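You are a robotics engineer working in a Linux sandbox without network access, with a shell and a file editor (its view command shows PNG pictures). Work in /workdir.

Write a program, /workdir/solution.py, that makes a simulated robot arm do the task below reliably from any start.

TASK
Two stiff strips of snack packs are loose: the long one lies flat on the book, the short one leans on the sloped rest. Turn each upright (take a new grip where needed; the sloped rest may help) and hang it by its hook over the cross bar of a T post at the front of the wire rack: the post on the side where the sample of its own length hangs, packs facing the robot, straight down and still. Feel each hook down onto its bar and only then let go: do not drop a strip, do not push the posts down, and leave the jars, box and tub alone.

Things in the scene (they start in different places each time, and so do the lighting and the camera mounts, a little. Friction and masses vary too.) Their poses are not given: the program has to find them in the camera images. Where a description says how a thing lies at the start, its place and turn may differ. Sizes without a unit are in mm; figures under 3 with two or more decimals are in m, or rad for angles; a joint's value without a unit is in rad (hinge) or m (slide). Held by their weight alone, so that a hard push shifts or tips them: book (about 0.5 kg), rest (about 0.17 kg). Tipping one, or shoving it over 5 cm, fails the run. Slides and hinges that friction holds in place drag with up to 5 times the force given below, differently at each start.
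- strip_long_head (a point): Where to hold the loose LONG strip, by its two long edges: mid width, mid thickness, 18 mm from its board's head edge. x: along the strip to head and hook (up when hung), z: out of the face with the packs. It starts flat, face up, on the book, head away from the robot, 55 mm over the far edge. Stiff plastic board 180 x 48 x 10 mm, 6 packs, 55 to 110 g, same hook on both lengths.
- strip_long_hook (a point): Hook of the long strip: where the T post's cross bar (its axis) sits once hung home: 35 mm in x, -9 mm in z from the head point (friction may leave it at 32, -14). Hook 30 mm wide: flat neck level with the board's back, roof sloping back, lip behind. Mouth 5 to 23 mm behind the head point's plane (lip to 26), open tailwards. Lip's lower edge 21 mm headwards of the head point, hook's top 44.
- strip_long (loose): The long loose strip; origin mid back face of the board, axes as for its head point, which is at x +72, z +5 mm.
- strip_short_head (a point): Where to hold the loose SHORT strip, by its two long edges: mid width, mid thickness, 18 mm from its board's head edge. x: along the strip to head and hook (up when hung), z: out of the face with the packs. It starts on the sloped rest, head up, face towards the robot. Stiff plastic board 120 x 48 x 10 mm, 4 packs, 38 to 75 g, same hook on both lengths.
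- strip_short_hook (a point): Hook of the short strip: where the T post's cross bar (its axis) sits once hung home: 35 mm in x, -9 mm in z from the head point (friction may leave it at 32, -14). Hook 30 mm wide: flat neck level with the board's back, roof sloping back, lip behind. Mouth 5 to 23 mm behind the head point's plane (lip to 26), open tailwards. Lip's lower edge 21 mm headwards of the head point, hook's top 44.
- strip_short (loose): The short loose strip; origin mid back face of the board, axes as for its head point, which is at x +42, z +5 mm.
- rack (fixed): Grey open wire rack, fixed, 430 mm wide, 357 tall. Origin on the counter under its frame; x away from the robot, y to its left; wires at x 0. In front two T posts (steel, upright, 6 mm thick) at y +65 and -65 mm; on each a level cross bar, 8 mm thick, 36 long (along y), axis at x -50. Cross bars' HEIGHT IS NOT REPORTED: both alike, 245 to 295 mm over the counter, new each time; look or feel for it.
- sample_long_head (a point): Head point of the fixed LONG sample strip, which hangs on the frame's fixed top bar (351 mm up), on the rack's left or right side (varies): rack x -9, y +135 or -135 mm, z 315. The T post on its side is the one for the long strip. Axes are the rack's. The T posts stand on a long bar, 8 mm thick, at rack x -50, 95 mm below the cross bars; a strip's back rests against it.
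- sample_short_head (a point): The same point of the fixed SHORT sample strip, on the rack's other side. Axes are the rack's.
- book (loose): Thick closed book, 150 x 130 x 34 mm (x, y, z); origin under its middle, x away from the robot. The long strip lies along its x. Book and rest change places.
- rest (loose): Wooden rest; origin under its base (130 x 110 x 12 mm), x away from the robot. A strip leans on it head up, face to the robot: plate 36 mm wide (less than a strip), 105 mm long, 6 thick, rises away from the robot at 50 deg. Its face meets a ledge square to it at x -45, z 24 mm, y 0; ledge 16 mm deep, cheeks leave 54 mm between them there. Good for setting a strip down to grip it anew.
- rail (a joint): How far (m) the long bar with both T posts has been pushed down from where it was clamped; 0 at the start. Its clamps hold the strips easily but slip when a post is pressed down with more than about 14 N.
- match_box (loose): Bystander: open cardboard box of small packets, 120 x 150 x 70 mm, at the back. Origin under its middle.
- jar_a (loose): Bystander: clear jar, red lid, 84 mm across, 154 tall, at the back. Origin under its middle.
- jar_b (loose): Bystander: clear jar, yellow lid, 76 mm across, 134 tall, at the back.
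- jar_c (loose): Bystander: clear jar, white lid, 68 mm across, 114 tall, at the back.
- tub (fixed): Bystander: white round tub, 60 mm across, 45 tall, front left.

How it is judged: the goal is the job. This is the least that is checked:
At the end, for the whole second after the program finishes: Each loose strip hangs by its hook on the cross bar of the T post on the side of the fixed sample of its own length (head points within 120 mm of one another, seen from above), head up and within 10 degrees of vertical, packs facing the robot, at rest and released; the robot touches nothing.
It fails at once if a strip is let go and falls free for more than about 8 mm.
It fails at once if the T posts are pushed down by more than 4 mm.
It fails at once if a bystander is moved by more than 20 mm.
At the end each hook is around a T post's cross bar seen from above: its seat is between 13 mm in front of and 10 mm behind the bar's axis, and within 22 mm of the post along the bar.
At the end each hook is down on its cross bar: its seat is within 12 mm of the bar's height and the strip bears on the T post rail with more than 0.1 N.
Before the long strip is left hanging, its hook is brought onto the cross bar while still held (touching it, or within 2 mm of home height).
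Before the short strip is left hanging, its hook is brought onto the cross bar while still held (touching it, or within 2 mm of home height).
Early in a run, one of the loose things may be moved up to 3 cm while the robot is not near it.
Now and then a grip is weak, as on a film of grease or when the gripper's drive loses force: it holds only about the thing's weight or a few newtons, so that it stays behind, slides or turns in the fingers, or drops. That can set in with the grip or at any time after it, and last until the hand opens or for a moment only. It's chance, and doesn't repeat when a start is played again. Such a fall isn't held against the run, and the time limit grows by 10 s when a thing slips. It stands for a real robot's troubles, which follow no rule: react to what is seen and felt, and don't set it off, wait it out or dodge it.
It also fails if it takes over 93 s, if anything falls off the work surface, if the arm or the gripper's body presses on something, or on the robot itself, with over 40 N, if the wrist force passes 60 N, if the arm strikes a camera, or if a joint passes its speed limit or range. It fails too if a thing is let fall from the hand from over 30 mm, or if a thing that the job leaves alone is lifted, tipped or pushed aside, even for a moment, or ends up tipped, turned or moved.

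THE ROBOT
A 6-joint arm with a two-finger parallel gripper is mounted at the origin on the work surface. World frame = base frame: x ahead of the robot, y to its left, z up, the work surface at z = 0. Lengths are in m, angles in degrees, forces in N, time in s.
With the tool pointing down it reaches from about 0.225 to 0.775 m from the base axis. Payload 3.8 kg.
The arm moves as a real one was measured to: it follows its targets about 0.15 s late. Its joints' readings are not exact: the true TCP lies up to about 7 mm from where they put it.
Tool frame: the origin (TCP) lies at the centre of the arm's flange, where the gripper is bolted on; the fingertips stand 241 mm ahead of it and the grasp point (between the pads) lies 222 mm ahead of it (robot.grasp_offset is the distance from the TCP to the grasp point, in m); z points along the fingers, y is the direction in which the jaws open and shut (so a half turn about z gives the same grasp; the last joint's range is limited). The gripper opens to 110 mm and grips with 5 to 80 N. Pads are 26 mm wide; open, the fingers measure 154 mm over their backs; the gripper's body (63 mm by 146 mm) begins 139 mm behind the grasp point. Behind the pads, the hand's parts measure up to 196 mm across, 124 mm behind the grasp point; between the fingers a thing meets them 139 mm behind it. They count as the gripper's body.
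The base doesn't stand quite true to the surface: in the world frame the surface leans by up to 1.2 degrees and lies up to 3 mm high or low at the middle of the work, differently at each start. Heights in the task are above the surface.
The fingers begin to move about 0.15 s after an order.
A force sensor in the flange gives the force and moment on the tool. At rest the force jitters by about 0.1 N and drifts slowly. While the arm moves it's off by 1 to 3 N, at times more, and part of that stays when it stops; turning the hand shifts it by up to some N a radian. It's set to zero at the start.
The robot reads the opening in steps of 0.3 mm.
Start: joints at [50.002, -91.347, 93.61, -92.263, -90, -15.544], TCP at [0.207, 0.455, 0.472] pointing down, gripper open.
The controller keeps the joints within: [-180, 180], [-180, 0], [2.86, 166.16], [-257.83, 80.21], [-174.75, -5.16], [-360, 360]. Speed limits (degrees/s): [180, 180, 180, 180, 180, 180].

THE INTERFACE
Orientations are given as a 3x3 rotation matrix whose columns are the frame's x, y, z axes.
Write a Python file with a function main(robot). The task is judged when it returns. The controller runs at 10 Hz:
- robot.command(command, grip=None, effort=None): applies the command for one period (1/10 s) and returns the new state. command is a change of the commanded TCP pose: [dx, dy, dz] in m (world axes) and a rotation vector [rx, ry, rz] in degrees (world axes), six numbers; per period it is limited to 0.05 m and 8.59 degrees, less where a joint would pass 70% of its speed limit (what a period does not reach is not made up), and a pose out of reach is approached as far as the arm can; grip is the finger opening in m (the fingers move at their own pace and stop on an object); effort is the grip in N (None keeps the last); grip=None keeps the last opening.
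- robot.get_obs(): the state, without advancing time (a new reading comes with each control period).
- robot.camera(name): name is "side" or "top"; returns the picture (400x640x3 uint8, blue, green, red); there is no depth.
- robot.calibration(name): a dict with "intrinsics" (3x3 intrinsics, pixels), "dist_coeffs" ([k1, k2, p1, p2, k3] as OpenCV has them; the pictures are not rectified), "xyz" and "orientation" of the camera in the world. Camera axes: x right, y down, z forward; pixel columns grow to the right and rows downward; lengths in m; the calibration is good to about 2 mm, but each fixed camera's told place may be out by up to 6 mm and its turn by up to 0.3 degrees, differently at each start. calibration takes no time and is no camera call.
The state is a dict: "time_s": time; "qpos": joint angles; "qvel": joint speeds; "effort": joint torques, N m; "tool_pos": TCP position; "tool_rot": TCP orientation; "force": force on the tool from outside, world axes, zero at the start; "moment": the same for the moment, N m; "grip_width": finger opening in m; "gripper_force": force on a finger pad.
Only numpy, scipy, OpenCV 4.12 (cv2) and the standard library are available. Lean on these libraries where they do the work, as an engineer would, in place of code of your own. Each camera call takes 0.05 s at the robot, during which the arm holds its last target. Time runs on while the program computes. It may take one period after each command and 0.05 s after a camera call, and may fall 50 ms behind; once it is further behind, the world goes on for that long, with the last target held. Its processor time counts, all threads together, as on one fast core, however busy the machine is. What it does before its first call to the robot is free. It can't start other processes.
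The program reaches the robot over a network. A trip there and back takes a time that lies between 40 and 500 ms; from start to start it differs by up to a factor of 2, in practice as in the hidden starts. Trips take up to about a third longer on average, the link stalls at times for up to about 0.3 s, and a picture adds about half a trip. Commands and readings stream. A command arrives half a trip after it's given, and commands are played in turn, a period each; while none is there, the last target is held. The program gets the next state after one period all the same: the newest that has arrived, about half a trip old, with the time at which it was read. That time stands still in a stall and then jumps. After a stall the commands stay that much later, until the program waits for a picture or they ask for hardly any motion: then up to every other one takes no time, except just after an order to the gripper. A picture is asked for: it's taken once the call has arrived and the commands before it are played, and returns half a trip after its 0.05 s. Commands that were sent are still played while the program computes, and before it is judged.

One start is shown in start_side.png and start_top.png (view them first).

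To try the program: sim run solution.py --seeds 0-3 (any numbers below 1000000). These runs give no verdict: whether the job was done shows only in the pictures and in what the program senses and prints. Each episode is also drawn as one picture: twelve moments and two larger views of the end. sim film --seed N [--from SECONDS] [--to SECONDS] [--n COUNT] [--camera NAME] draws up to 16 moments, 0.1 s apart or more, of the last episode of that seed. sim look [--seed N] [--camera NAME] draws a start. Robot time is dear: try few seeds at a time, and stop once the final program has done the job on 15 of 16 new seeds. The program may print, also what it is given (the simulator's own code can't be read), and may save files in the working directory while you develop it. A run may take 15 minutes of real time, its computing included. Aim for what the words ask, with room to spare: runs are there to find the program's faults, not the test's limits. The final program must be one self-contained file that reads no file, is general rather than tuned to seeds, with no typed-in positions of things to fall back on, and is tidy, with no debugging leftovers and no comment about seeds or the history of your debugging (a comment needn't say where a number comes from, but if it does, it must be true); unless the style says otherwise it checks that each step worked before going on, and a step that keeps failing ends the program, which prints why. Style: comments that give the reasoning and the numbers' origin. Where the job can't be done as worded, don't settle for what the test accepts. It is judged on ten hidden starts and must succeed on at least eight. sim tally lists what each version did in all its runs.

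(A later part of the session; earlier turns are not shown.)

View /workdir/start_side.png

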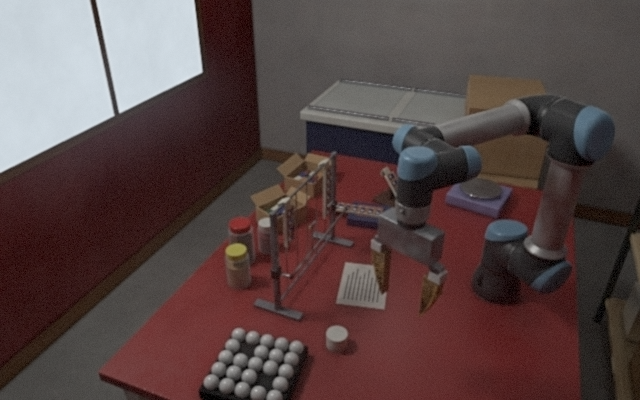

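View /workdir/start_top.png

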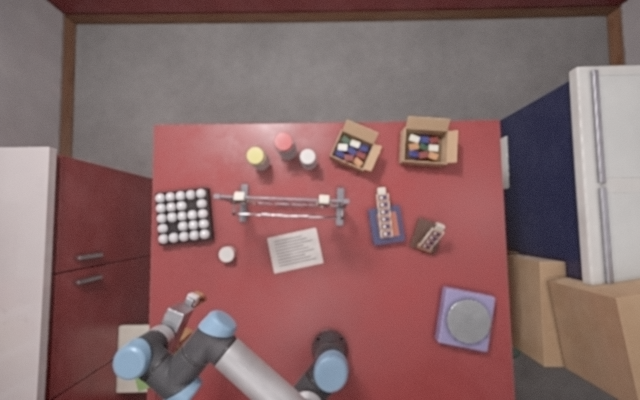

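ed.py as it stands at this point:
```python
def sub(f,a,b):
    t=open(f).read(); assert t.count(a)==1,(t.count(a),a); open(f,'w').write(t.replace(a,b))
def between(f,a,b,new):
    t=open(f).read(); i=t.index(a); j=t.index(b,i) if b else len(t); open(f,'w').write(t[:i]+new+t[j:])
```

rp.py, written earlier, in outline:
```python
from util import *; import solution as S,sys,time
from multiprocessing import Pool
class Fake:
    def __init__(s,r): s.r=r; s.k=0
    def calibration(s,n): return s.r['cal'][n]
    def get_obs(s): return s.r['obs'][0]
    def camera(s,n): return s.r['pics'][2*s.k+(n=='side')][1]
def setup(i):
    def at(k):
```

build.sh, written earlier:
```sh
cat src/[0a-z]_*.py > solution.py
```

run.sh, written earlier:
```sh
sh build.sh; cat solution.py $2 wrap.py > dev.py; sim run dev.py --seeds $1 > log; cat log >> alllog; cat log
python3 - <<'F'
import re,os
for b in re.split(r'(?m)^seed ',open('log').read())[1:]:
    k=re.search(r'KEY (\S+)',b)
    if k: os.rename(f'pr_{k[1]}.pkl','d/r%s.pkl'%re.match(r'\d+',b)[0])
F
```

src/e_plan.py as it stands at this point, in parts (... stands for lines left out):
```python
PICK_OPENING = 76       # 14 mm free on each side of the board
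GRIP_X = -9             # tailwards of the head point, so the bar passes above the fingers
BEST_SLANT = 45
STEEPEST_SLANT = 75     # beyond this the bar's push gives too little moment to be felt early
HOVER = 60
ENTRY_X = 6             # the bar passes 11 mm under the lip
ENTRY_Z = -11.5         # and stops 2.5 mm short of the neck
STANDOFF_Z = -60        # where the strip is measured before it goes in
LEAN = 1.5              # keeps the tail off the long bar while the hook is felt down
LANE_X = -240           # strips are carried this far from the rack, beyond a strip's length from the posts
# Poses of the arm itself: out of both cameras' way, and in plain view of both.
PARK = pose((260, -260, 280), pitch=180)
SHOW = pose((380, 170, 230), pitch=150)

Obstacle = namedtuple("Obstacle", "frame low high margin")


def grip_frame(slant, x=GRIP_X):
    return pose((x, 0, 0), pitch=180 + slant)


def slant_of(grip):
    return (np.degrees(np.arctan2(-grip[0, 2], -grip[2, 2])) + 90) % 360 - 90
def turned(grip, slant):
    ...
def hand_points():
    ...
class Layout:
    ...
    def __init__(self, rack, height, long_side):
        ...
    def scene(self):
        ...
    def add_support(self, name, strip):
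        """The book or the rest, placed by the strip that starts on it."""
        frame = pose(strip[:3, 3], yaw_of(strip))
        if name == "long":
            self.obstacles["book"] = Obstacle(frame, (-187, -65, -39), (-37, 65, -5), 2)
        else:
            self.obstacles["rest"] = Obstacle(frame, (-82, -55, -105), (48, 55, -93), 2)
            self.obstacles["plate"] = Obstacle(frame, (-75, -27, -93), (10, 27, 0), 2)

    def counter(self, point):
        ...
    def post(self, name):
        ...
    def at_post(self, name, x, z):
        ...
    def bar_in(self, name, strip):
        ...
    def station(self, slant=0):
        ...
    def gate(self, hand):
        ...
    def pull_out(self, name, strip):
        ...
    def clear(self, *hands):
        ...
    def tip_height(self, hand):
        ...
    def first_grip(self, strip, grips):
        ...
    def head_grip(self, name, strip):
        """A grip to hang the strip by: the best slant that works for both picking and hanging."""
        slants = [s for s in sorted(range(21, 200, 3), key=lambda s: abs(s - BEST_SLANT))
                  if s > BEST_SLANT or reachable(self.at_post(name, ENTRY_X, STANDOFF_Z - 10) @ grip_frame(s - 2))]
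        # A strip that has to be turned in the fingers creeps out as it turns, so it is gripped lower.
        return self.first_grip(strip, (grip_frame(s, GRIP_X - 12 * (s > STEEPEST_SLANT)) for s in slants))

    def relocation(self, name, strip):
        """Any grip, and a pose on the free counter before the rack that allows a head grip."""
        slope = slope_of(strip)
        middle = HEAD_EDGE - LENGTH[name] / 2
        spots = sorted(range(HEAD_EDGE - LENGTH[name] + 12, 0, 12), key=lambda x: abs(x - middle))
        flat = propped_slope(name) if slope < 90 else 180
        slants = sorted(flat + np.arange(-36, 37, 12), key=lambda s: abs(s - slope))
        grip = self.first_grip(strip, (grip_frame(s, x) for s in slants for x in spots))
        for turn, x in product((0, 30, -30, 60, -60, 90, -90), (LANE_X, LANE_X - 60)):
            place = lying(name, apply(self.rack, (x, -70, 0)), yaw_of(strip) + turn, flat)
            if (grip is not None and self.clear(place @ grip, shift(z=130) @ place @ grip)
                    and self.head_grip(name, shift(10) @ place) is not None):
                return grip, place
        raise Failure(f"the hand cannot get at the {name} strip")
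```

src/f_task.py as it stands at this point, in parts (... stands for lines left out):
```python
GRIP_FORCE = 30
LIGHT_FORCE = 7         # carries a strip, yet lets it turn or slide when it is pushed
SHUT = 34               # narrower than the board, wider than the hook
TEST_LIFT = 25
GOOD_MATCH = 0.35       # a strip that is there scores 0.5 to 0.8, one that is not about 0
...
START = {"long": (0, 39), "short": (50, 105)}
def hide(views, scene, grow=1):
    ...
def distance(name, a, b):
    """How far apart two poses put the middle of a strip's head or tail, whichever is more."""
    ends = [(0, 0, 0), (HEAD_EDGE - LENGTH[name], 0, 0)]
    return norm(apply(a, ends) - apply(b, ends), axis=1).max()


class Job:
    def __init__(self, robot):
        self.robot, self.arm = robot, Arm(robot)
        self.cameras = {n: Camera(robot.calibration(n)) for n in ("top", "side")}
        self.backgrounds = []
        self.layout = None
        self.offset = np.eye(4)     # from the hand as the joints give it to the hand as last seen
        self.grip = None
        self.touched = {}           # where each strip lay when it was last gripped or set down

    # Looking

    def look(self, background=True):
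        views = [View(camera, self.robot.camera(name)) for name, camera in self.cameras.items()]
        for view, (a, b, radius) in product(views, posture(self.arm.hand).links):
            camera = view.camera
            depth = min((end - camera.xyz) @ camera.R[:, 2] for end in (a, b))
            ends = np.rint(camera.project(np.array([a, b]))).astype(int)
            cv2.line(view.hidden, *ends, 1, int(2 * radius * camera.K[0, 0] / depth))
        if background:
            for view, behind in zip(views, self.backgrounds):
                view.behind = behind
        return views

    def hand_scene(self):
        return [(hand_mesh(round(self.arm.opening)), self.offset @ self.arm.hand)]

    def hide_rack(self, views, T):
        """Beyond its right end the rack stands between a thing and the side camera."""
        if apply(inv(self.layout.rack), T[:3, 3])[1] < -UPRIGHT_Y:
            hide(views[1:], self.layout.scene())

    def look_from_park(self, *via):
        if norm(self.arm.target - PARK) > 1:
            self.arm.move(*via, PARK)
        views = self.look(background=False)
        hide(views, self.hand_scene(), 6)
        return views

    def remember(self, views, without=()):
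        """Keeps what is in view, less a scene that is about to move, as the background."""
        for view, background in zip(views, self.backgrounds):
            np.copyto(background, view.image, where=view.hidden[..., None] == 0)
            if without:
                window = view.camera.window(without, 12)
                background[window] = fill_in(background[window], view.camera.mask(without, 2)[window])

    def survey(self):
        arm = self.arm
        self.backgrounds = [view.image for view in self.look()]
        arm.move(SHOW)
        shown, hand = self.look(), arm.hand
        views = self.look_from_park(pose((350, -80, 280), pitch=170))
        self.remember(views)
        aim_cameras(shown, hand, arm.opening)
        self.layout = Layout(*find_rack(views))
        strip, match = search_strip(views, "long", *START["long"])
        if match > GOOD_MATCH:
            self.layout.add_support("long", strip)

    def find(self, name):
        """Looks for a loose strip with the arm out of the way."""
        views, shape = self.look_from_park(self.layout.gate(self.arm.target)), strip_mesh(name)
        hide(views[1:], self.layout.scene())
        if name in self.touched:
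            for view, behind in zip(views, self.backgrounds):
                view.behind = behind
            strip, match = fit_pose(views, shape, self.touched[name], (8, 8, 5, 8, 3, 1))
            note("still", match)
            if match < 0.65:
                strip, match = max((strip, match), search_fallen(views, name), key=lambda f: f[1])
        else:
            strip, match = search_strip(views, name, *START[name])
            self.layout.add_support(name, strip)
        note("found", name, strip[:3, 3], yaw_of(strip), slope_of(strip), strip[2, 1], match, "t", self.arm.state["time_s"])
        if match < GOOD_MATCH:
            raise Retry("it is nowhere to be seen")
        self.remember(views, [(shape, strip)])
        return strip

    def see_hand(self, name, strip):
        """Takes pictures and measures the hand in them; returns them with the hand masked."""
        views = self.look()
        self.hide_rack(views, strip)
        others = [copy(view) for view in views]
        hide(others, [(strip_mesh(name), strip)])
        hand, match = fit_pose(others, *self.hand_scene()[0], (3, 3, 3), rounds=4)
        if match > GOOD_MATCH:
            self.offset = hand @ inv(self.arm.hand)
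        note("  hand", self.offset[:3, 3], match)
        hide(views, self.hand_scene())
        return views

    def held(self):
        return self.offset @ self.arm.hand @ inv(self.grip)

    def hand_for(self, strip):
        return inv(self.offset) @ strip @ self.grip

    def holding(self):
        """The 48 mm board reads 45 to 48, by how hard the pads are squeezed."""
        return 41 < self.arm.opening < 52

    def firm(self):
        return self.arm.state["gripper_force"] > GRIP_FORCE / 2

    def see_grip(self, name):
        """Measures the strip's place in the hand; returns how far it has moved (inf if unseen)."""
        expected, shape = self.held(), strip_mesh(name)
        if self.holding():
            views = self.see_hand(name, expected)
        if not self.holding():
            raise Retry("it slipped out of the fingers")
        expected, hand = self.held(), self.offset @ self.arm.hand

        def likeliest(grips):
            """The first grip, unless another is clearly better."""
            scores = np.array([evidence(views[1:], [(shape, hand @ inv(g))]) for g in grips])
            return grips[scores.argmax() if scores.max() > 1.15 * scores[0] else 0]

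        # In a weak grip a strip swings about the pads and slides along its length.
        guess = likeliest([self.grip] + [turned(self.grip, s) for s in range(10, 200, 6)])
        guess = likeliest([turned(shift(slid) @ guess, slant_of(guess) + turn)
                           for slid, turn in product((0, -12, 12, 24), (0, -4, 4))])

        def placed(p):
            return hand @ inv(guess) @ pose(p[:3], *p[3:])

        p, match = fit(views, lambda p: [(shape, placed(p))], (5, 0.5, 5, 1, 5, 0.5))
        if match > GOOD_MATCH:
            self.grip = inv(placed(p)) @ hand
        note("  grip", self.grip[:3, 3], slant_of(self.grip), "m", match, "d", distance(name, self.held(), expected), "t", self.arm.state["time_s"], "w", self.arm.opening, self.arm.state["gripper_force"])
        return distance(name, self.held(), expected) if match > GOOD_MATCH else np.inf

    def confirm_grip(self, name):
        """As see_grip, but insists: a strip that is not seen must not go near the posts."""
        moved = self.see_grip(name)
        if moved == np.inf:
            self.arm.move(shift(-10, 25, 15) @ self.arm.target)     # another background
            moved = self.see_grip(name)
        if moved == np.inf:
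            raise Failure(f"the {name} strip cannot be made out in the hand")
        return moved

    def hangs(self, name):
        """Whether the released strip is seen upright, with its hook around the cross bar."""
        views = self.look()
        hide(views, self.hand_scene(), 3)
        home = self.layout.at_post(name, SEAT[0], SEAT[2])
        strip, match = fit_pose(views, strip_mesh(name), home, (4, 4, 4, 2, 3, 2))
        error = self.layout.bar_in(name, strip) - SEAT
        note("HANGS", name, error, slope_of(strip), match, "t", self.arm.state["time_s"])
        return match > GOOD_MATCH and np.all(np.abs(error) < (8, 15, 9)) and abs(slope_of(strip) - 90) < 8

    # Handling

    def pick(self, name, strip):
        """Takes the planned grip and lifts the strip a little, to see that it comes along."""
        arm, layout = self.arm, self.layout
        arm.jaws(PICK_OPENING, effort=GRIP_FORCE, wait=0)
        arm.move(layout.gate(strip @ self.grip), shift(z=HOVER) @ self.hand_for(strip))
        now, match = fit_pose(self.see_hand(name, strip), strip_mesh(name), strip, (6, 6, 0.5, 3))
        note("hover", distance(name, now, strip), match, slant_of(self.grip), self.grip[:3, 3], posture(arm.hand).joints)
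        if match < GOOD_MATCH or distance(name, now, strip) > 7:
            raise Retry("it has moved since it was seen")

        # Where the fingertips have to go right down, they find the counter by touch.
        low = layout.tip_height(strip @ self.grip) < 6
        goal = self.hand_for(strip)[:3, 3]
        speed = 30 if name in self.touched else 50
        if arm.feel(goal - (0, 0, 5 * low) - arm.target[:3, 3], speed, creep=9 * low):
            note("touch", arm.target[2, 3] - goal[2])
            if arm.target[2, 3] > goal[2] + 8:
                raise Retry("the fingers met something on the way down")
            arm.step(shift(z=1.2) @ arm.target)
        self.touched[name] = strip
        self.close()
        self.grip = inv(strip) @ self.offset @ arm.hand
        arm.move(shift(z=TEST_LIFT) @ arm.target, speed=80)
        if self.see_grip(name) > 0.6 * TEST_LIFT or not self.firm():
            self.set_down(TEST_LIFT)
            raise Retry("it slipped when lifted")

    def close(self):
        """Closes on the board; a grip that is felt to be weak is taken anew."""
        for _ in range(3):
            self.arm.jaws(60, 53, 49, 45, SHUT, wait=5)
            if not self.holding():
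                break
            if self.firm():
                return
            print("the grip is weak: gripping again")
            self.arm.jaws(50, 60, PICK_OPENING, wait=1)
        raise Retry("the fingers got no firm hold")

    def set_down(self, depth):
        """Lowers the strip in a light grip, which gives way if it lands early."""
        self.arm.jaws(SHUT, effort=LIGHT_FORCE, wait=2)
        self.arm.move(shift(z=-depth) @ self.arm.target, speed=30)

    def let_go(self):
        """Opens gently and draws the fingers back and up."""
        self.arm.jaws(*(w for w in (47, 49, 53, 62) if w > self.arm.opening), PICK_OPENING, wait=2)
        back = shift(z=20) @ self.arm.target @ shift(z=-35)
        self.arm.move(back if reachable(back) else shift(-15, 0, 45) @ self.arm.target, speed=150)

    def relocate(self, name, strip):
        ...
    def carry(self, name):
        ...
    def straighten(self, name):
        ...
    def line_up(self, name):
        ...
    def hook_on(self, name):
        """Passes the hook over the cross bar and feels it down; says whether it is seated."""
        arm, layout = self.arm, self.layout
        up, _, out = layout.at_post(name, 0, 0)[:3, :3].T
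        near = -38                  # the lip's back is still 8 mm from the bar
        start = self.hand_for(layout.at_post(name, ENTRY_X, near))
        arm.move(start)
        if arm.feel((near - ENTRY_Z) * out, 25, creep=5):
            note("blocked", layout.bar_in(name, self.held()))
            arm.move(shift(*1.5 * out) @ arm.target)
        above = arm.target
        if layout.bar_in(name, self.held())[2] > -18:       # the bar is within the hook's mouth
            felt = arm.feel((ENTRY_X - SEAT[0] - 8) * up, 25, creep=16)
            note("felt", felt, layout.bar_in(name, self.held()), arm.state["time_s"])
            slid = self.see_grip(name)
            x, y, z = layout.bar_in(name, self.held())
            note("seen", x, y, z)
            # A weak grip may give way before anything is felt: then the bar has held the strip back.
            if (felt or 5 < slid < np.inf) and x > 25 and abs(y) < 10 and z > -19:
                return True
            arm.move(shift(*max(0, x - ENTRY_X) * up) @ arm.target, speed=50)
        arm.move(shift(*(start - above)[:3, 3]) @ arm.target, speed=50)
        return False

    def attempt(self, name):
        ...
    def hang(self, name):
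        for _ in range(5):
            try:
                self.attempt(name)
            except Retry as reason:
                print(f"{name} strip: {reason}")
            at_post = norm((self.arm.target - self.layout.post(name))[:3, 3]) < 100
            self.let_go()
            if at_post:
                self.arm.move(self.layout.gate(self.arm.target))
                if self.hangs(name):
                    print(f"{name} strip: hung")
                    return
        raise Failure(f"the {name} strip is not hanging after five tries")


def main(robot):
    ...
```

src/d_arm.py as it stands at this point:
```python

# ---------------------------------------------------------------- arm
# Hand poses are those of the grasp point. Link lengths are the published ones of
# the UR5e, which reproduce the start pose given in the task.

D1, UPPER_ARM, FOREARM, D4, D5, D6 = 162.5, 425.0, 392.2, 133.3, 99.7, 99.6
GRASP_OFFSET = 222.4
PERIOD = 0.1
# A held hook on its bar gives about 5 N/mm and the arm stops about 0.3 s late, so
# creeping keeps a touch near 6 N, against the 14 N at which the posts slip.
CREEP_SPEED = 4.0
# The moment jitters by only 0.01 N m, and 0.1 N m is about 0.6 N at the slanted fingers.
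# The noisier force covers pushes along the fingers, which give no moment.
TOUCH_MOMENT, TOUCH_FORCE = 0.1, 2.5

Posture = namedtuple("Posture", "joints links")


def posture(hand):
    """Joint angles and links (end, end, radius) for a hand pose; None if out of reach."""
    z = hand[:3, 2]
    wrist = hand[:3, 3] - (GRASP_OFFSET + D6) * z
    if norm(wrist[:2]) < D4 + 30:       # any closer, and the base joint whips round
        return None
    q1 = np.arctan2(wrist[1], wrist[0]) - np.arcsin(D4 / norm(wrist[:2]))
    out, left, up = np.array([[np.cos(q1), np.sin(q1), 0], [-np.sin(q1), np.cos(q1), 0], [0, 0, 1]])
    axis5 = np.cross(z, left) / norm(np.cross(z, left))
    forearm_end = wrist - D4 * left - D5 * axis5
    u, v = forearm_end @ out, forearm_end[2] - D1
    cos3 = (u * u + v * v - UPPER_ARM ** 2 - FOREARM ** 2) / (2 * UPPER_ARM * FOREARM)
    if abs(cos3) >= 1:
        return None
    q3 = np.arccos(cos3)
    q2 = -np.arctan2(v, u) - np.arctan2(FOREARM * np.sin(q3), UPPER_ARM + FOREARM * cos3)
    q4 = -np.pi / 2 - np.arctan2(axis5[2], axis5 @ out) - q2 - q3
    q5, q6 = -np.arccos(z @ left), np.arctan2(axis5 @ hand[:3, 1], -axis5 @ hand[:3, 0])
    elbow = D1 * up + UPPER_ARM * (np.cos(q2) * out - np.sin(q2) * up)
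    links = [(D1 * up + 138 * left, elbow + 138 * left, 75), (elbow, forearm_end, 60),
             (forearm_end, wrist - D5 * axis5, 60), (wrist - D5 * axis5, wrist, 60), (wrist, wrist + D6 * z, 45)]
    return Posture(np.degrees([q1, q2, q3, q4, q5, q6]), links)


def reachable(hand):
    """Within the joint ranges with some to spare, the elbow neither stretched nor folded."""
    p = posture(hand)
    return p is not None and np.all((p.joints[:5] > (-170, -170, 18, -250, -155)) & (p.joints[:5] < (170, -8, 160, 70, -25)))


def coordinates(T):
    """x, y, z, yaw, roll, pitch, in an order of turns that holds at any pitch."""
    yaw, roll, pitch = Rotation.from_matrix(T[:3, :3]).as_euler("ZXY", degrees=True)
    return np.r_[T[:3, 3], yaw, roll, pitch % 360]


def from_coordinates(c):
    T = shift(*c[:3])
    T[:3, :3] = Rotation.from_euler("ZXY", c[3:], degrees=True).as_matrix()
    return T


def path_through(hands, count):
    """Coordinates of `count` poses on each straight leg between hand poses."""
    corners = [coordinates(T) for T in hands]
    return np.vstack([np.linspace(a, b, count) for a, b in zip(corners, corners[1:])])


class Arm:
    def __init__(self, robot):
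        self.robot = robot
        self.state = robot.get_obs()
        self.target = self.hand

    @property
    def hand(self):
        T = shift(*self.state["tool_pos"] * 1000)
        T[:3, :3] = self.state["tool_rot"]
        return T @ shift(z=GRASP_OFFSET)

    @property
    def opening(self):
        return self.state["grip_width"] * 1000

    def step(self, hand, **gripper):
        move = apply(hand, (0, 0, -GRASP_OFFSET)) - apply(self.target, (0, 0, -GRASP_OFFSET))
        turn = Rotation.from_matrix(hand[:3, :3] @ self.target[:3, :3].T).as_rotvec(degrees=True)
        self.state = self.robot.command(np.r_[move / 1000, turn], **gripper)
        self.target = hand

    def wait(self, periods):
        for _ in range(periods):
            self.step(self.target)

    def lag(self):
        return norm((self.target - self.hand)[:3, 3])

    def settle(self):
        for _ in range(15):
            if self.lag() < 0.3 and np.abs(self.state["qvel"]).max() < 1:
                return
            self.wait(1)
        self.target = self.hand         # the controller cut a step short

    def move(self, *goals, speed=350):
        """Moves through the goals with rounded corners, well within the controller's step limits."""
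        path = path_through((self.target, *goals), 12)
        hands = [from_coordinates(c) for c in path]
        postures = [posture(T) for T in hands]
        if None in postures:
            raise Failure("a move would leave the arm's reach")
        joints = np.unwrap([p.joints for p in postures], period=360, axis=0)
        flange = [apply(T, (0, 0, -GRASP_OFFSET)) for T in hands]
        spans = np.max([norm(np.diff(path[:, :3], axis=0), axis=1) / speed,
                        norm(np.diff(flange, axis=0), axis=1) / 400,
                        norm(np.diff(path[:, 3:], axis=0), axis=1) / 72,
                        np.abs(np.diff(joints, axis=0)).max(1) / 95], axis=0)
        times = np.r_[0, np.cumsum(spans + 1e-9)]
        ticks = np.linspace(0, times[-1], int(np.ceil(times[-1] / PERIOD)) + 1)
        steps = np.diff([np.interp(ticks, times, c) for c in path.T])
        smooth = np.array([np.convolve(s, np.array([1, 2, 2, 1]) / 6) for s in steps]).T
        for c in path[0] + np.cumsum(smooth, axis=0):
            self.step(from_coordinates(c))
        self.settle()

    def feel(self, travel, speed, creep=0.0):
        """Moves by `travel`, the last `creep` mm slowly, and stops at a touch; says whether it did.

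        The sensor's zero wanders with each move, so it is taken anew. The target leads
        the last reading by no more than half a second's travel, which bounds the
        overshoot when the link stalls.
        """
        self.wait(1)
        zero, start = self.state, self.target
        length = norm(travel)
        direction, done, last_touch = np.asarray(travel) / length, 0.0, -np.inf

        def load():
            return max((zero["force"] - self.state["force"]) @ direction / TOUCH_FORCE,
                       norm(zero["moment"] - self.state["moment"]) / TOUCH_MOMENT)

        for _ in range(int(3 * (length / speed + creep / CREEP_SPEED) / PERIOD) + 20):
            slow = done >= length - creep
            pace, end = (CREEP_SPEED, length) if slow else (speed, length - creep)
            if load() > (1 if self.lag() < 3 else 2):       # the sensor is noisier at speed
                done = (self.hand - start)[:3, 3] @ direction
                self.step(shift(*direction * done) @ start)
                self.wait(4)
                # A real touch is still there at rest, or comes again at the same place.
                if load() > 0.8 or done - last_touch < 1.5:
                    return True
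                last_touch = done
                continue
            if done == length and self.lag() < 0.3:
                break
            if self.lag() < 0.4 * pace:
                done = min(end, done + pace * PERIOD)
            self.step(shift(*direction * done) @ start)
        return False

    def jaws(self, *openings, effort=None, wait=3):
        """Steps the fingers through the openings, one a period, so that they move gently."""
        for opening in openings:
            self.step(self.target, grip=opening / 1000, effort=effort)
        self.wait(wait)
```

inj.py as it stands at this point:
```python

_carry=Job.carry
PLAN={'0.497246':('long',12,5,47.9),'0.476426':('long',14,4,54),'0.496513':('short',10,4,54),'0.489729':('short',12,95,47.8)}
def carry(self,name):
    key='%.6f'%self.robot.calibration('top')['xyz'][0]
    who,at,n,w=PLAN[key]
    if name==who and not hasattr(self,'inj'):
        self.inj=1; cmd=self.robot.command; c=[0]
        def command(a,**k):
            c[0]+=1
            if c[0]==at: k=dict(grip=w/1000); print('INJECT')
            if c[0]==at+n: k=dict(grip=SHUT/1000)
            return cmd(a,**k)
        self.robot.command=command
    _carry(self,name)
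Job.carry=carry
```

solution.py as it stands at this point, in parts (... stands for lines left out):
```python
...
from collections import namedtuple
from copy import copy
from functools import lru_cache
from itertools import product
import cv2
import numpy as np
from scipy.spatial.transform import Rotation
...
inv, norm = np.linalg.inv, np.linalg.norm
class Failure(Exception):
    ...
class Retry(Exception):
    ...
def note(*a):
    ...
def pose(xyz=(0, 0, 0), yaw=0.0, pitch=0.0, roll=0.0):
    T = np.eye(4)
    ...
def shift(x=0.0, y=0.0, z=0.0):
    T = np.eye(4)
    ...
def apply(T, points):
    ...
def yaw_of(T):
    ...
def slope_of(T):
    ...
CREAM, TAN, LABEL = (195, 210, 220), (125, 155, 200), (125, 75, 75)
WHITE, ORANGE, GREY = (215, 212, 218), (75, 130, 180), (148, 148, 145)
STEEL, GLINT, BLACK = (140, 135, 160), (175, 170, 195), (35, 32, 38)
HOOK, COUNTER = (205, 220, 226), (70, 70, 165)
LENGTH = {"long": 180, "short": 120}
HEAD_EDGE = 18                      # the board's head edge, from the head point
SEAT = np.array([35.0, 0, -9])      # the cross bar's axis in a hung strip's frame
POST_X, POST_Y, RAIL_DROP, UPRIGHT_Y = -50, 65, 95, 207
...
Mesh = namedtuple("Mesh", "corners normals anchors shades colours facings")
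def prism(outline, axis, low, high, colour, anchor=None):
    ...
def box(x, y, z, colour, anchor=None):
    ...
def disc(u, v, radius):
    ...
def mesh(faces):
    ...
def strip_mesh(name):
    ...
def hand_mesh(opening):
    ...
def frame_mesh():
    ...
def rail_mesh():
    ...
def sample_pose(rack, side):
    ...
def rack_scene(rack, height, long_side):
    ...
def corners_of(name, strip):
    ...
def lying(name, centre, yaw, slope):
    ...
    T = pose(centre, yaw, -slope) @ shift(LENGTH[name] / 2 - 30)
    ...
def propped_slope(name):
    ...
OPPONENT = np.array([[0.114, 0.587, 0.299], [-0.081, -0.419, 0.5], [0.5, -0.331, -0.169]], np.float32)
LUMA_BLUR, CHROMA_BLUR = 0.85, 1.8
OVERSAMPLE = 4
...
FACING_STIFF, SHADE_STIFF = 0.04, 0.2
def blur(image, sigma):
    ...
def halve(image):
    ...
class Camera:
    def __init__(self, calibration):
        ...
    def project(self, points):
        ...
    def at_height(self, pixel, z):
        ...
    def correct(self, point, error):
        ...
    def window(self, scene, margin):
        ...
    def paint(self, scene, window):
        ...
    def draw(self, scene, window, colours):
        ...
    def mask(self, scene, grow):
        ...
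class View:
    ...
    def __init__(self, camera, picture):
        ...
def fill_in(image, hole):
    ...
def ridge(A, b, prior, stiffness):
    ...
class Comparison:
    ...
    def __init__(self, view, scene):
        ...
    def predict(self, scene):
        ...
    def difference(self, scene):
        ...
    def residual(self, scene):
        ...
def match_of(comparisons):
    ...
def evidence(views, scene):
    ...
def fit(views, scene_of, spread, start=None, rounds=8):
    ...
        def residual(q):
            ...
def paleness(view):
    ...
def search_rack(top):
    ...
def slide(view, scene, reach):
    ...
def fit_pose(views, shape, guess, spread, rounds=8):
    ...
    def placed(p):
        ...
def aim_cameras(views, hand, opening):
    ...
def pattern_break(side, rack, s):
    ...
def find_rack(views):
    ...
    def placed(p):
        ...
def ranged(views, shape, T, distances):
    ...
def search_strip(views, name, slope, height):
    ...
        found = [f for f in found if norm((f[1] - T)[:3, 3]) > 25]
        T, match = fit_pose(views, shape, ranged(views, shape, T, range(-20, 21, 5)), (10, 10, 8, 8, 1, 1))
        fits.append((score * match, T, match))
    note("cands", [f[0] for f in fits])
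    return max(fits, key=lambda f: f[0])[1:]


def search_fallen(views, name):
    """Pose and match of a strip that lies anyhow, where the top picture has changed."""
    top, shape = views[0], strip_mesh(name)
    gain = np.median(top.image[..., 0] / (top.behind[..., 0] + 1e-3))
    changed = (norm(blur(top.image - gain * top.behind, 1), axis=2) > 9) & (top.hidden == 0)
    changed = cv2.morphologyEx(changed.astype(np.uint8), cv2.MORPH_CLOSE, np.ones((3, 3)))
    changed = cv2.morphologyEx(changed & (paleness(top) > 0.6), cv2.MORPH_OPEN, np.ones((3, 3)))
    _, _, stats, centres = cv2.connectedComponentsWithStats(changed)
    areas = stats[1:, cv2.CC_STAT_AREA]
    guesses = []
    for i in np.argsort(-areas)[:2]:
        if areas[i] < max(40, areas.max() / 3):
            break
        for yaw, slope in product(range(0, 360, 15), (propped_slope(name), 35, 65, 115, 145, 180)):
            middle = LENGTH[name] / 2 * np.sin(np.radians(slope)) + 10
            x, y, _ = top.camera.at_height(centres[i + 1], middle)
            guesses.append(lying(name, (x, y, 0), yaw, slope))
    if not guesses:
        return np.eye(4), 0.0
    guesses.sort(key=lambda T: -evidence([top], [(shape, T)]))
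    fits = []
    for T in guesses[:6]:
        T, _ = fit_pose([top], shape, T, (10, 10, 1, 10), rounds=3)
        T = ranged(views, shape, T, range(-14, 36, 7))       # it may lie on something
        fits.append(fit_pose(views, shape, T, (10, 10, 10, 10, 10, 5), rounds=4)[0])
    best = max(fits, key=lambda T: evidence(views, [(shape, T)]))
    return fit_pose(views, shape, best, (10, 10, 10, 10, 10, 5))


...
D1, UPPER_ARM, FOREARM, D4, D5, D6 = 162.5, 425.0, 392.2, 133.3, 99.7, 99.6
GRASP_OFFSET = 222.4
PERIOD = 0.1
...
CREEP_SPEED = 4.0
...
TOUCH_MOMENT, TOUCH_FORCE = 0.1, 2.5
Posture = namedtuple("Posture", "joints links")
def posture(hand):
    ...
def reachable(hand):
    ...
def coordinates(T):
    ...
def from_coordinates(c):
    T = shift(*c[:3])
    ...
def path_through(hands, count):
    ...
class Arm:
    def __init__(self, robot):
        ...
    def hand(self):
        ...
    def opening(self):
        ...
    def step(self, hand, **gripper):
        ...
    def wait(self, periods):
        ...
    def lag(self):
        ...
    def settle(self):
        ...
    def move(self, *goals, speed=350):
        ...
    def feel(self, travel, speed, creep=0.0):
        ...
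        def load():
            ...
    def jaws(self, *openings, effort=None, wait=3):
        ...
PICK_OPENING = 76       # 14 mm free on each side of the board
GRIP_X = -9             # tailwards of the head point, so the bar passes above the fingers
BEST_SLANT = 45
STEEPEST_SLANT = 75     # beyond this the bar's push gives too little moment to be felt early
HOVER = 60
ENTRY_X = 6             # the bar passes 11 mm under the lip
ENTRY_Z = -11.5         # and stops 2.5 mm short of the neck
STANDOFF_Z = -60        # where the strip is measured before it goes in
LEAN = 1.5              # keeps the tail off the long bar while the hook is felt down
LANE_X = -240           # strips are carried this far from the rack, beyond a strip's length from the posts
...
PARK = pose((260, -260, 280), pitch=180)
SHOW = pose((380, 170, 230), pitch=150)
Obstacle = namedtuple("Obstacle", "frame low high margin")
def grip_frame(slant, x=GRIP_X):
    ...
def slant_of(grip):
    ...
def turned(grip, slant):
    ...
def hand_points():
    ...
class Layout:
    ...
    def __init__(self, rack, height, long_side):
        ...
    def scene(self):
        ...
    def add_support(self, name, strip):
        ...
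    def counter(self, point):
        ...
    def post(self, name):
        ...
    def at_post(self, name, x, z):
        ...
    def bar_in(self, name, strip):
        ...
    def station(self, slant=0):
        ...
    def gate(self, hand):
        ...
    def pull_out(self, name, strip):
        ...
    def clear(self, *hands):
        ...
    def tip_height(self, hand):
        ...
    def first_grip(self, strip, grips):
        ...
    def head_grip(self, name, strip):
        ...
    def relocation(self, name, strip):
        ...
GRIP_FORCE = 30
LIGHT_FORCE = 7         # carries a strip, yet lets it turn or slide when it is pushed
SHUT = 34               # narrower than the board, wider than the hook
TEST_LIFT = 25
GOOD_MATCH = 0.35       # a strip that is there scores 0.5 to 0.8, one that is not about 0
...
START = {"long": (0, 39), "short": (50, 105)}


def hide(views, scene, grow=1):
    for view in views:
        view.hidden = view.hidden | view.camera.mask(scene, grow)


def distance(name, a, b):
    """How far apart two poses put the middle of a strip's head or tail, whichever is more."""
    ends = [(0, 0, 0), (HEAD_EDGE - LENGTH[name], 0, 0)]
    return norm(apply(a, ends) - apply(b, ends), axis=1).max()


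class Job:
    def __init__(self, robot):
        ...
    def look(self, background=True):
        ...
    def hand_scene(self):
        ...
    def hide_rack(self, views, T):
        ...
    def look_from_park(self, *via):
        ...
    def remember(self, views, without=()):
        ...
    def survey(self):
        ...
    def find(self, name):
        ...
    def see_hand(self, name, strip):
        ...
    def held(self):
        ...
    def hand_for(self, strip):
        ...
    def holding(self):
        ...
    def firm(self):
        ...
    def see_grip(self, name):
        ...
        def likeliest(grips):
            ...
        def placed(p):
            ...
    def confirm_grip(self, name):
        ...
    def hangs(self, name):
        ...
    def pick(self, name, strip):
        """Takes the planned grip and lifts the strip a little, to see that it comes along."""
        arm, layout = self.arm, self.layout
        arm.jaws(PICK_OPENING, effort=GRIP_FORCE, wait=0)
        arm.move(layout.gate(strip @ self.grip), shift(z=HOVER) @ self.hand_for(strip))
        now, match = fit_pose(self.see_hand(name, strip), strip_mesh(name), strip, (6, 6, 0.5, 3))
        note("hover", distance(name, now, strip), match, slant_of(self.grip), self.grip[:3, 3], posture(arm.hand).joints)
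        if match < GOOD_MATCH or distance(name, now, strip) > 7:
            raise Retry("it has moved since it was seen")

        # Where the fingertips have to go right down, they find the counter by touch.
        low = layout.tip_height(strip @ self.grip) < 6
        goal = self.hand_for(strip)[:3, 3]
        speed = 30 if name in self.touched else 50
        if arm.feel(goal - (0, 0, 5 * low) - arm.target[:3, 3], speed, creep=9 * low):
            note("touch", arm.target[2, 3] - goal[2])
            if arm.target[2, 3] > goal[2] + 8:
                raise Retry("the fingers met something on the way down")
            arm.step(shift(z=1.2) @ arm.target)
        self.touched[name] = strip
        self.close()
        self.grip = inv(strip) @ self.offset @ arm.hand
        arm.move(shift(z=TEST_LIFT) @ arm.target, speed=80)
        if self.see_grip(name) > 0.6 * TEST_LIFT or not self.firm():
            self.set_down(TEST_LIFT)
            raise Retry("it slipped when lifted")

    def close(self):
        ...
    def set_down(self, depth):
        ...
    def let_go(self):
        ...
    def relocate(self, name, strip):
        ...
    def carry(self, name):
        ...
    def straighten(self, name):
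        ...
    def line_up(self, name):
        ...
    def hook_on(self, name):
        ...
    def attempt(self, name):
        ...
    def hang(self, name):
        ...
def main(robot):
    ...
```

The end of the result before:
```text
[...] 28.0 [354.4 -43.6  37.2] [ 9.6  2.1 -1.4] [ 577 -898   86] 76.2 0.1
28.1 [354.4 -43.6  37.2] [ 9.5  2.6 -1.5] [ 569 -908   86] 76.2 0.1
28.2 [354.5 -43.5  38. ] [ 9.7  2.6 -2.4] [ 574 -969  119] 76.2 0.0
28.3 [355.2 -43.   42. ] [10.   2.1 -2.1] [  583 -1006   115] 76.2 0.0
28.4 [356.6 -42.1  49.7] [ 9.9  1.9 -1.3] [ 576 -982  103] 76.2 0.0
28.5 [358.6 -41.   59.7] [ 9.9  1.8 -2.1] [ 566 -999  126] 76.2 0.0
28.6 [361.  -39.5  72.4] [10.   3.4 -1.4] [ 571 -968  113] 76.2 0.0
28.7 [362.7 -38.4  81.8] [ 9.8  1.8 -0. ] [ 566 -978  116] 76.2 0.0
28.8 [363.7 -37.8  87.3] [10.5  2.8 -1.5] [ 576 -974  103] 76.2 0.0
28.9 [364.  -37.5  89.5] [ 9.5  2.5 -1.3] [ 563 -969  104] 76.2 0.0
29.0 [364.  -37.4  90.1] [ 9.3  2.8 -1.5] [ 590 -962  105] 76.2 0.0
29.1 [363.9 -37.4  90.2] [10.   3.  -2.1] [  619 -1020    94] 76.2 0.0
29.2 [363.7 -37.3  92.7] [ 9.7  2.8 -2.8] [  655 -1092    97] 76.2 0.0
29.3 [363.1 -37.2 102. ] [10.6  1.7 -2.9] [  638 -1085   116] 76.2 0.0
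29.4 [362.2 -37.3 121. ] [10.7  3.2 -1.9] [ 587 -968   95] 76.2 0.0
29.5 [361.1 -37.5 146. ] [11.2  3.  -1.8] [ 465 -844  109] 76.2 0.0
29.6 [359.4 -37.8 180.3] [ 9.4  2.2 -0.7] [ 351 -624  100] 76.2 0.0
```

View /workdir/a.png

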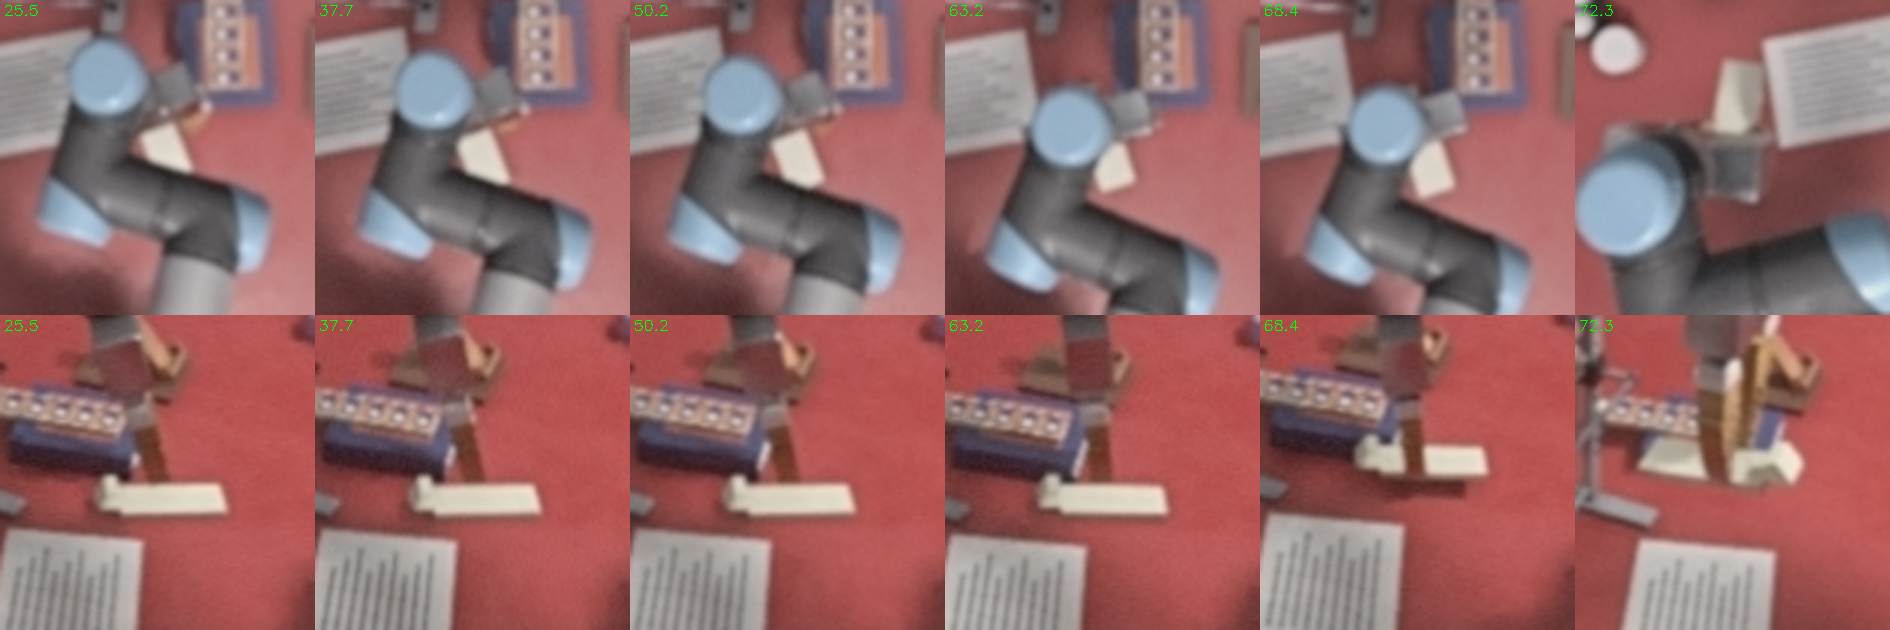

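```bash
cd /workdir; python3 - <<'E'
from ed import *
f='src/e_plan.py'
sub(f,'placed by the strip that starts on it."""','placed by the strip that starts on it, which may lie a little askew."""')
sub(f,"(-187, -65, -39), (-37, 65, -5)","(-202, -80, -39), (-37, 80, -5)")
sub(f,"(-82, -55, -105), (48, 55, -93)","(-90, -65, -105), (60, 65, -93)")
between(f,"        slants = [s for s in sorted(range(21","    def relocation",'''        slants = [s for s in sorted(range(21, STEEPEST_SLANT, 3), key=lambda s: abs(s - BEST_SLANT))
                  if reachable(self.at_post(name, ENTRY_X, STANDOFF_Z - 10) @ grip_frame(s - 2))]
        # Lower than 30 mm from the head point, the fingers would come down on the long bar.
        grips = [grip_frame(s, x) for x in (GRIP_X, -30) for s in slants]
        # Failing that, a steep grip from straight above, to be turned in the fingers later.
        # The strip creeps out as it turns, so it is gripped lower.
        steep = sorted(range(STEEPEST_SLANT, 200, 7), key=lambda s: abs(s - slope_of(strip)))
        return self.first_grip(strip, grips + [grip_frame(s, x) for s in steep for x in (-22, -34)])

''')
sub(f,"def grip_frame(slant, x=GRIP_X)","def grip_frame(slant, x)")
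f='src/f_task.py'
sub(f,"goal[2] + 8","goal[2] + 5")
between(f,"            if match < 0.65:","        else:\n            strip, match = search_strip",'''            if match < 0.65:
                # A search of the whole counter finds more look-alikes, so it has to match better.
                fallen, fallen_match = search_fallen(views, name)
                strip, match = (fallen, fallen_match) if fallen_match > max(match, 0.55) else (strip, match * (match > 0.45))
''')
between(f,"        if name in self.touched:\n            for view","    def see_hand",'''        if name in self.touched:
            for view, behind in zip(views, self.backgrounds):
                view.behind = behind
            strip, match = fit_pose(views, shape, self.touched[name], (8, 8, 5, 8, 3, 1))
            note("still", match)
            if match < 0.65:
                strip, match = max((strip, match), search_fallen(views, name), key=lambda f: f[1])
        else:
            strip, match = search_strip(views, name, *START[name])
        note("found", name, strip[:3, 3], yaw_of(strip), slope_of(strip), strip[2, 1], match, "t", self.arm.state["time_s"])
        # A strip that may lie anyhow has more look-alikes, so it has to match better.
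        if match < (0.52 if name in self.touched else GOOD_MATCH):
            raise Retry("it is nowhere to be seen")
        if name in self.touched:
            self.touched[name] = strip
        else:
            self.layout.add_support(name, strip)
        self.remember(views, [(shape, strip)])
        return strip

''')
sub(f,"when it was last gripped or set down","when last seen, once the hand has touched it")
sub(f,"            self.arm.jaws(60, 53, 49, 45, SHUT, wait=5)\n","            self.arm.jaws(60, 53, 49, 45, SHUT, wait=0)\n            self.arm.wait_for(lambda: self.arm.opening < 48.5)\n            self.arm.wait(4)\n")
sub(f,"self.arm.jaws(50, 60, PICK_OPENING, wait=1)","self.open()")
between(f,"    def let_go","        back =",'''    def open(self):
        arm = self.arm
        arm.jaws(*(w for w in (47, 49, 53, 62) if w > arm.opening), PICK_OPENING, wait=0)
        if not arm.wait_for(lambda: arm.opening > PICK_OPENING - 5):
            raise Failure("the fingers do not open")

    def let_go(self):
        """Opens and draws the fingers back and up."""
        self.open()
''')
between(f,"            if at_post:","        raise Failure(f\"the {name} strip is not hanging",'''            # The second look is for when the arm's shadow spoils the first.
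            for lookout in (self.layout.gate(self.arm.target), PARK) if at_post else ():
                self.arm.move(lookout)
                if self.hangs(name):
                    return
''')
between(f,"        return match > GOOD_MATCH and np.all","    # Handling",'''        tilt = np.degrees(np.arccos(strip[2, 0]))
        if match < GOOD_MATCH or np.any(np.abs(error) > (9, 15, 9)) or tilt > 8:
            print(f"{name} strip: not seen hanging")
            return False
        print(f"{name} strip: hangs {norm(error):.0f} mm from home, {tilt:.0f} degrees from vertical")
        return True

''')
sub(f,"and z > -19:\n","and z > -19:\n                print(f\"{name} strip: hook {'felt' if felt else 'seen'} down on its bar\")\n")
sub(f,"        strip, match = search_strip(views, \"long\"","        print(f\"cross bars {self.layout.height:.0f} mm up, long sample on the\",\n              \"left\" if self.layout.long_side > 0 else \"right\")\n        strip, match = search_strip(views, \"long\"")
f='src/d_arm.py'
between(f,"    def settle","    def move",'''    def wait_for(self, condition):
        """Waits up to 1.5 s, well beyond the arm's lag and a stall of the link."""
        for _ in range(15):
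            if condition():
                return True
            self.wait(1)
        return False

    def settle(self):
        if not self.wait_for(lambda: self.lag() < 0.3 and np.abs(self.state["qvel"]).max() < 1):
            self.target = self.hand     # the controller cut a step short

''')
sub('inj.py',"'0.489729':('short',12,95,47.8)","'0.489729':('long',8,900,47.8)")
E
sh build.sh; cat > t7.py <<'E'
from rp import *
S.note=lambda *a:0
def one(i):
    r,J,at,V=setup(i); n=len(r['pics'])//2; out=[]; names=['short','long']; rng=np.random.default_rng(i)
    for k in range(3,n-1):
        at(k)
        if J.arm.target is S.PARK and names:
            name=names.pop(0); T=J.find(name); at(k+1); miss=[]
            for d in (12,20,30):
              for a in range(0,360,45):
                G=S.shift(d*np.cos(np.radians(a)),d*np.sin(np.radians(a)))@T
                now,m=S.fit_pose(J.see_hand(name,G),S.strip_mesh(name),G,(6,6,.5,3))
                if m>.35 and S.distance(name,now,G)<=7: miss.append((d,a,round(float(m),2),round(float(S.distance(name,now,G)),1)))
            out.append((i,name,miss))
    return out
for x in sum(Pool(4).map(one,(6,7,8,9)),[]): print(x)
E
OMP_NUM_THREADS=1 python3 t7.py; sh run.sh 4,5 inj.py | grep -v -E " hand \[|cands|aim"
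```

```text
(6, 'short', [(30, 0, 0.38, 6.8)])
(6, 'long', [(20, 0, 0.58, 1.5), (20, 270, 0.42, 1.5), (30, 0, 0.61, 4.8), (30, 180, 0.67, 3.7), (30, 225, 0.45, 5.4)])
(7, 'short', [])
(7, 'long', [(20, 45, 0.4, 2.4), (30, 0, 0.53, 5.4), (30, 180, 0.5, 5.6)])
(8, 'short', [(30, 270, 0.38, 6.9)])
(8, 'long', [(20, 270, 0.44, 6.5), (30, 0, 0.63, 0.7), (30, 180, 0.67, 1.6), (30, 225, 0.42, 5.6), (30, 270, 0.44, 5.3)])
(9, 'short', [])
(9, 'long', [(20, 45, 0.48, 5.6), (30, 0, 0.65, 1.7), (30, 180, 0.61, 0.9)])
seed 4: ran (8.11 s, 1.97 s of it while the program computed)
  peaks (forces smoothed over 0.04 s; joint_speed as a share of its limit): {'wrist_N': 1.69, 'joint_speed': 0.41}
  printed:
        rack [591.79 214.36  -3.89] -5.87 [282.11   1.  ] [-2.47 -0.39 -3.72  0.28  0.66 -0.28 -2.89] [-0.41 -1.4  -4.46] 0.67 0.18 0.94
    cross bars 282 mm up, long sample on the left
        found short [ 462.41 -314.18  102.43] -5.14 49.98 -0.06 0.7 t 4.33
    Traceback (most recent call last):
      File "/workdir/dev.py", line 1280, in main
        try: _main(w)
             ~~~~~^^^
      File "/workdir/dev.py", line 1250, in main
        job.hang(name)
        ~~~~~~~~^^^^^^
      File "/workdir/dev.py", line 1231, in hang
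        self.attempt(name)
        ~~~~~~~~~~~~^^^^^^
      File "/workdir/dev.py", line 1216, in attempt
        self.grip = self.layout.head_grip(name, strip)
                    ~~~~~~~~~~~~~~~~~~~~~^^^^^^^^^^^^^
      File "/workdir/dev.py", line 862, in head_grip
        if reachable(self.at_post(name, ENTRY_X, STANDOFF_Z - 10) @ grip_frame(s - 2))]
                                                                    ~~~~~~~~~~^^^^^^^
    TypeError: grip_frame() missing 1 required positional argument: 'x'
    
    KEY 0.496513
seed 5: ran (7.87 s, 1.72 s of it while the program computed)
  peaks (forces smoothed over 0.04 s; joint_speed as a share of its limit): {'wrist_N': 1.68, 'joint_speed': 0.41}
  printed:
        rack [616.64 220.26  -2.78] -3.11 [264.41  -1.  ] [ 1.79 -0.23 -2.5   0.31 -0.1   0.9  -0.59] [-2.42 -1.55 -0.18] 0.65 1.1 0.12
    cross bars 264 mm up, long sample on the right
        found short [ 502.32 -138.98   92.71] 0.6 50.6 -0.01 0.81 t 4.36
    Traceback (most recent call last):
      File "/workdir/dev.py", line 1280, in main
        try: _main(w)
             ~~~~~^^^
      File "/workdir/dev.py", line 1250, in main
        job.hang(name)
        ~~~~~~~~^^^^^^
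      File "/workdir/dev.py", line 1231, in hang
        self.attempt(name)
        ~~~~~~~~~~~~^^^^^^
      File "/workdir/dev.py", line 1216, in attempt
        self.grip = self.layout.head_grip(name, strip)
                    ~~~~~~~~~~~~~~~~~~~~~^^^^^^^^^^^^^
      File "/workdir/dev.py", line 862, in head_grip
        if reachable(self.at_post(name, ENTRY_X, STANDOFF_Z - 10) @ grip_frame(s - 2))]
                                                                    ~~~~~~~~~~^^^^^^^
    TypeError: grip_frame() missing 1 required positional argument: 'x'
    
    KEY 0.489729
seed 4 drawn, picture: /workdir/pics/film_37_4.png
seed 5 drawn, picture: /workdir/pics/film_37_5.png
2 run
```

```bash
cd /workdir; python3 - <<'E'
from ed import *
sub('src/e_plan.py',"def grip_frame(slant, x)","def grip_frame(slant, x=GRIP_X)")
sub('src/c_vision.py',"def search_fallen",'''def has_moved(views, name, strip):
    """Whether a strip has left its pose. It is also sought all around, since
    shifted by one pack (30 mm) it still matches its old pose fairly well."""
    shape = strip_mesh(name)

    def score(T):
        return evidence(views, [(shape, T)])

    around = [shift(*apply(pose(yaw=yaw_of(strip)), (x, y, 0))) @ strip
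              for x, y in product(range(-30, 31, 10), range(-24, 25, 12))]
    (near, match), (other, _) = (fit_pose(views, shape, T, (6, 6, 0.5, 3), rounds=5)
                                 for T in (strip, max(around, key=score)))
    now = other if score(other) > 1.1 * score(near) else near
    note("hover", distance(name, now, strip), match, score(other) / score(near), distance(name, other, strip))
    return match < GOOD_MATCH or distance(name, now, strip) > 7


def search_fallen''')
f='src/f_task.py'
t=open(f).read(); d=t[t.index("def distance"):t.index("class Job")]; sub(f,d,"")
sub('src/b_models.py',"def lying",d+"def lying")
between(f,"        now, match = fit_pose(self.see_hand","            raise Retry(\"it has moved","        if has_moved(self.see_hand(name, strip), name, strip):\n")
between('t7.py',"                now,m=","            out.append","                if not S.has_moved(J.see_hand(name,G),name,G): miss.append((d,a))\n")
sub('t7.py',"(i,name,miss)","(i,name,miss,S.has_moved(J.see_hand(name,T),name,T))")
E
sh build.sh; wc solution.py; OMP_NUM_THREADS=1 python3 t7.py; sh run.sh 4,5 inj.py | grep -v -E " hand \[|cands|aim"
```

```text
 1267  7624 59097 solution.py
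(6, 'short', [], np.False_)
(6, 'long', [], np.False_)
(7, 'short', [], np.False_)
(7, 'long', [], np.False_)
(8, 'short', [], np.False_)
(8, 'long', [], np.False_)
(9, 'short', [], np.False_)
(9, 'long', [], np.False_)
seed 4: stopped at 51.33 s: the force at the wrist passed 60 N (51.33 s, 3.86 s of it while the program computed)
  peaks (forces smoothed over 0.04 s; joint_speed as a share of its limit): {'wrist_N': 60.06, 'joint_speed': 0.49}
  printed:
        rack [591.79 214.36  -3.89] -5.87 [282.11   1.  ] [-2.47 -0.39 -3.72  0.28  0.66 -0.28 -2.89] [-0.41 -1.4  -4.46] 0.67 0.18 0.94
    cross bars 282 mm up, long sample on the left
        found short [ 462.82 -314.58  102.05] -5.28 49.77 -0.06 0.7 t 4.33
        hover 1.21 0.73 1.0 1.21
          grip [-11.96   0.29  -4.49] 48.63 m 0.66 d 5.84 t 12.73 w 45.83 29.98
    INJECT
    short strip: it slipped out of the fingers
        still 0.29
        found short [368.03 -60.02   4.18] -161.94 181.17 0.09 0.88 t 20.2
        hover 0.39 0.85 1.0 0.39
        touch 6.18
    short strip: the fingers met something on the way down
        still 0.88
        found short [368.16 -60.09   4.06] -161.94 181.28 0.09 0.88 t 32.62
        hover 0.45 0.85 1.0 0.45
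        touch 6.36
    short strip: the fingers met something on the way down
        still 0.88
        found short [368.15 -59.98   4.12] -161.77 181.11 0.09 0.88 t 44.67
        hover 0.39 0.85 1.0 0.39
    KEY 0.496513
seed 5: ran (57.43 s, 4.37 s of it while the program computed)
  peaks (forces smoothed over 0.04 s; joint_speed as a share of its limit): {'wrist_N': 3.23, 'joint_speed': 0.51}
  printed:
        rack [616.64 220.26  -2.78] -3.11 [264.41  -1.  ] [ 1.79 -0.23 -2.5   0.31 -0.1   0.9  -0.59] [-2.42 -1.55 -0.18] 0.65 1.1 0.12
    cross bars 264 mm up, long sample on the right
        found short [ 502.82 -138.98   93.24] 0.25 50.49 -0.01 0.8 t 4.36
        hover 1.99 0.8 1.0 1.99
    the grip is weak: gripping again
          grip [-12.61   0.11  -3.67] 43.72 m 0.75 d 6.77 t 14.08 w 44.82 30.0
          grip [-12.38   0.03  -4.59] 45.41 m 0.75 d 2.12 t 16.98 w 44.82 30.0
          grip [-10.84  -0.52  -3.72] 44.99 m 0.72 d 1.87 t 18.92 w 44.82 30.0
        felt True [ 32.68   0.03 -11.46] 25.97
          grip [-10.61  -0.68  -3.66] 44.56 m 0.74 d 0.66 t 25.97 w 44.82 30.0
        seen 32.91 -0.46 -10.89
    short strip: hook felt down on its bar
        HANGS short [-1.12 -1.32  0.61] 90.14 0.79 t 29.49
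    short strip: hangs 2 mm from home, 1 degrees from vertical
        found long [ 536.66 -420.94   21.04] -2.42 0.85 -0.01 0.79 t 32.03
        hover 0.32 0.62 1.0 0.32
          grip [-8.73 -0.15 -0.88] 39.52 m 0.71 d 1.01 t 39.17 w 44.82 29.95
    INJECT
          grip [-15.23  -0.37  -0.97] 55.19 m 0.74 d 41.33 t 43.17 w 47.85 1.55
          grip [-11.36  -0.85   0.6 ] 54.24 m 0.81 d 25.94 t 44.9 w 47.85 1.54
          grip [-11.2   -0.89   0.51] 54.31 m 0.78 d 0.21 t 46.27 w 47.85 1.54
        blocked [  6.12  -0.01 -16.07]
        felt True [ 29.24   0.03 -17.55] 52.4
          grip [-12.07  -0.74   0.18] 54.3 m 0.77 d 0.94 t 52.4 w 47.85 1.54
        seen 29.17 -0.58 -17.02
    long strip: hook felt down on its bar
        HANGS long [-0.7  -0.07  0.1 ] 90.23 0.78 t 55.81
    long strip: hangs 1 mm from home, 1 degrees from vertical
    KEY 0.489729
seed 4 drawn, picture: /workdir/pics/film_39_4.png
seed 5 drawn, picture: /workdir/pics/film_39_5.png
2 run
```

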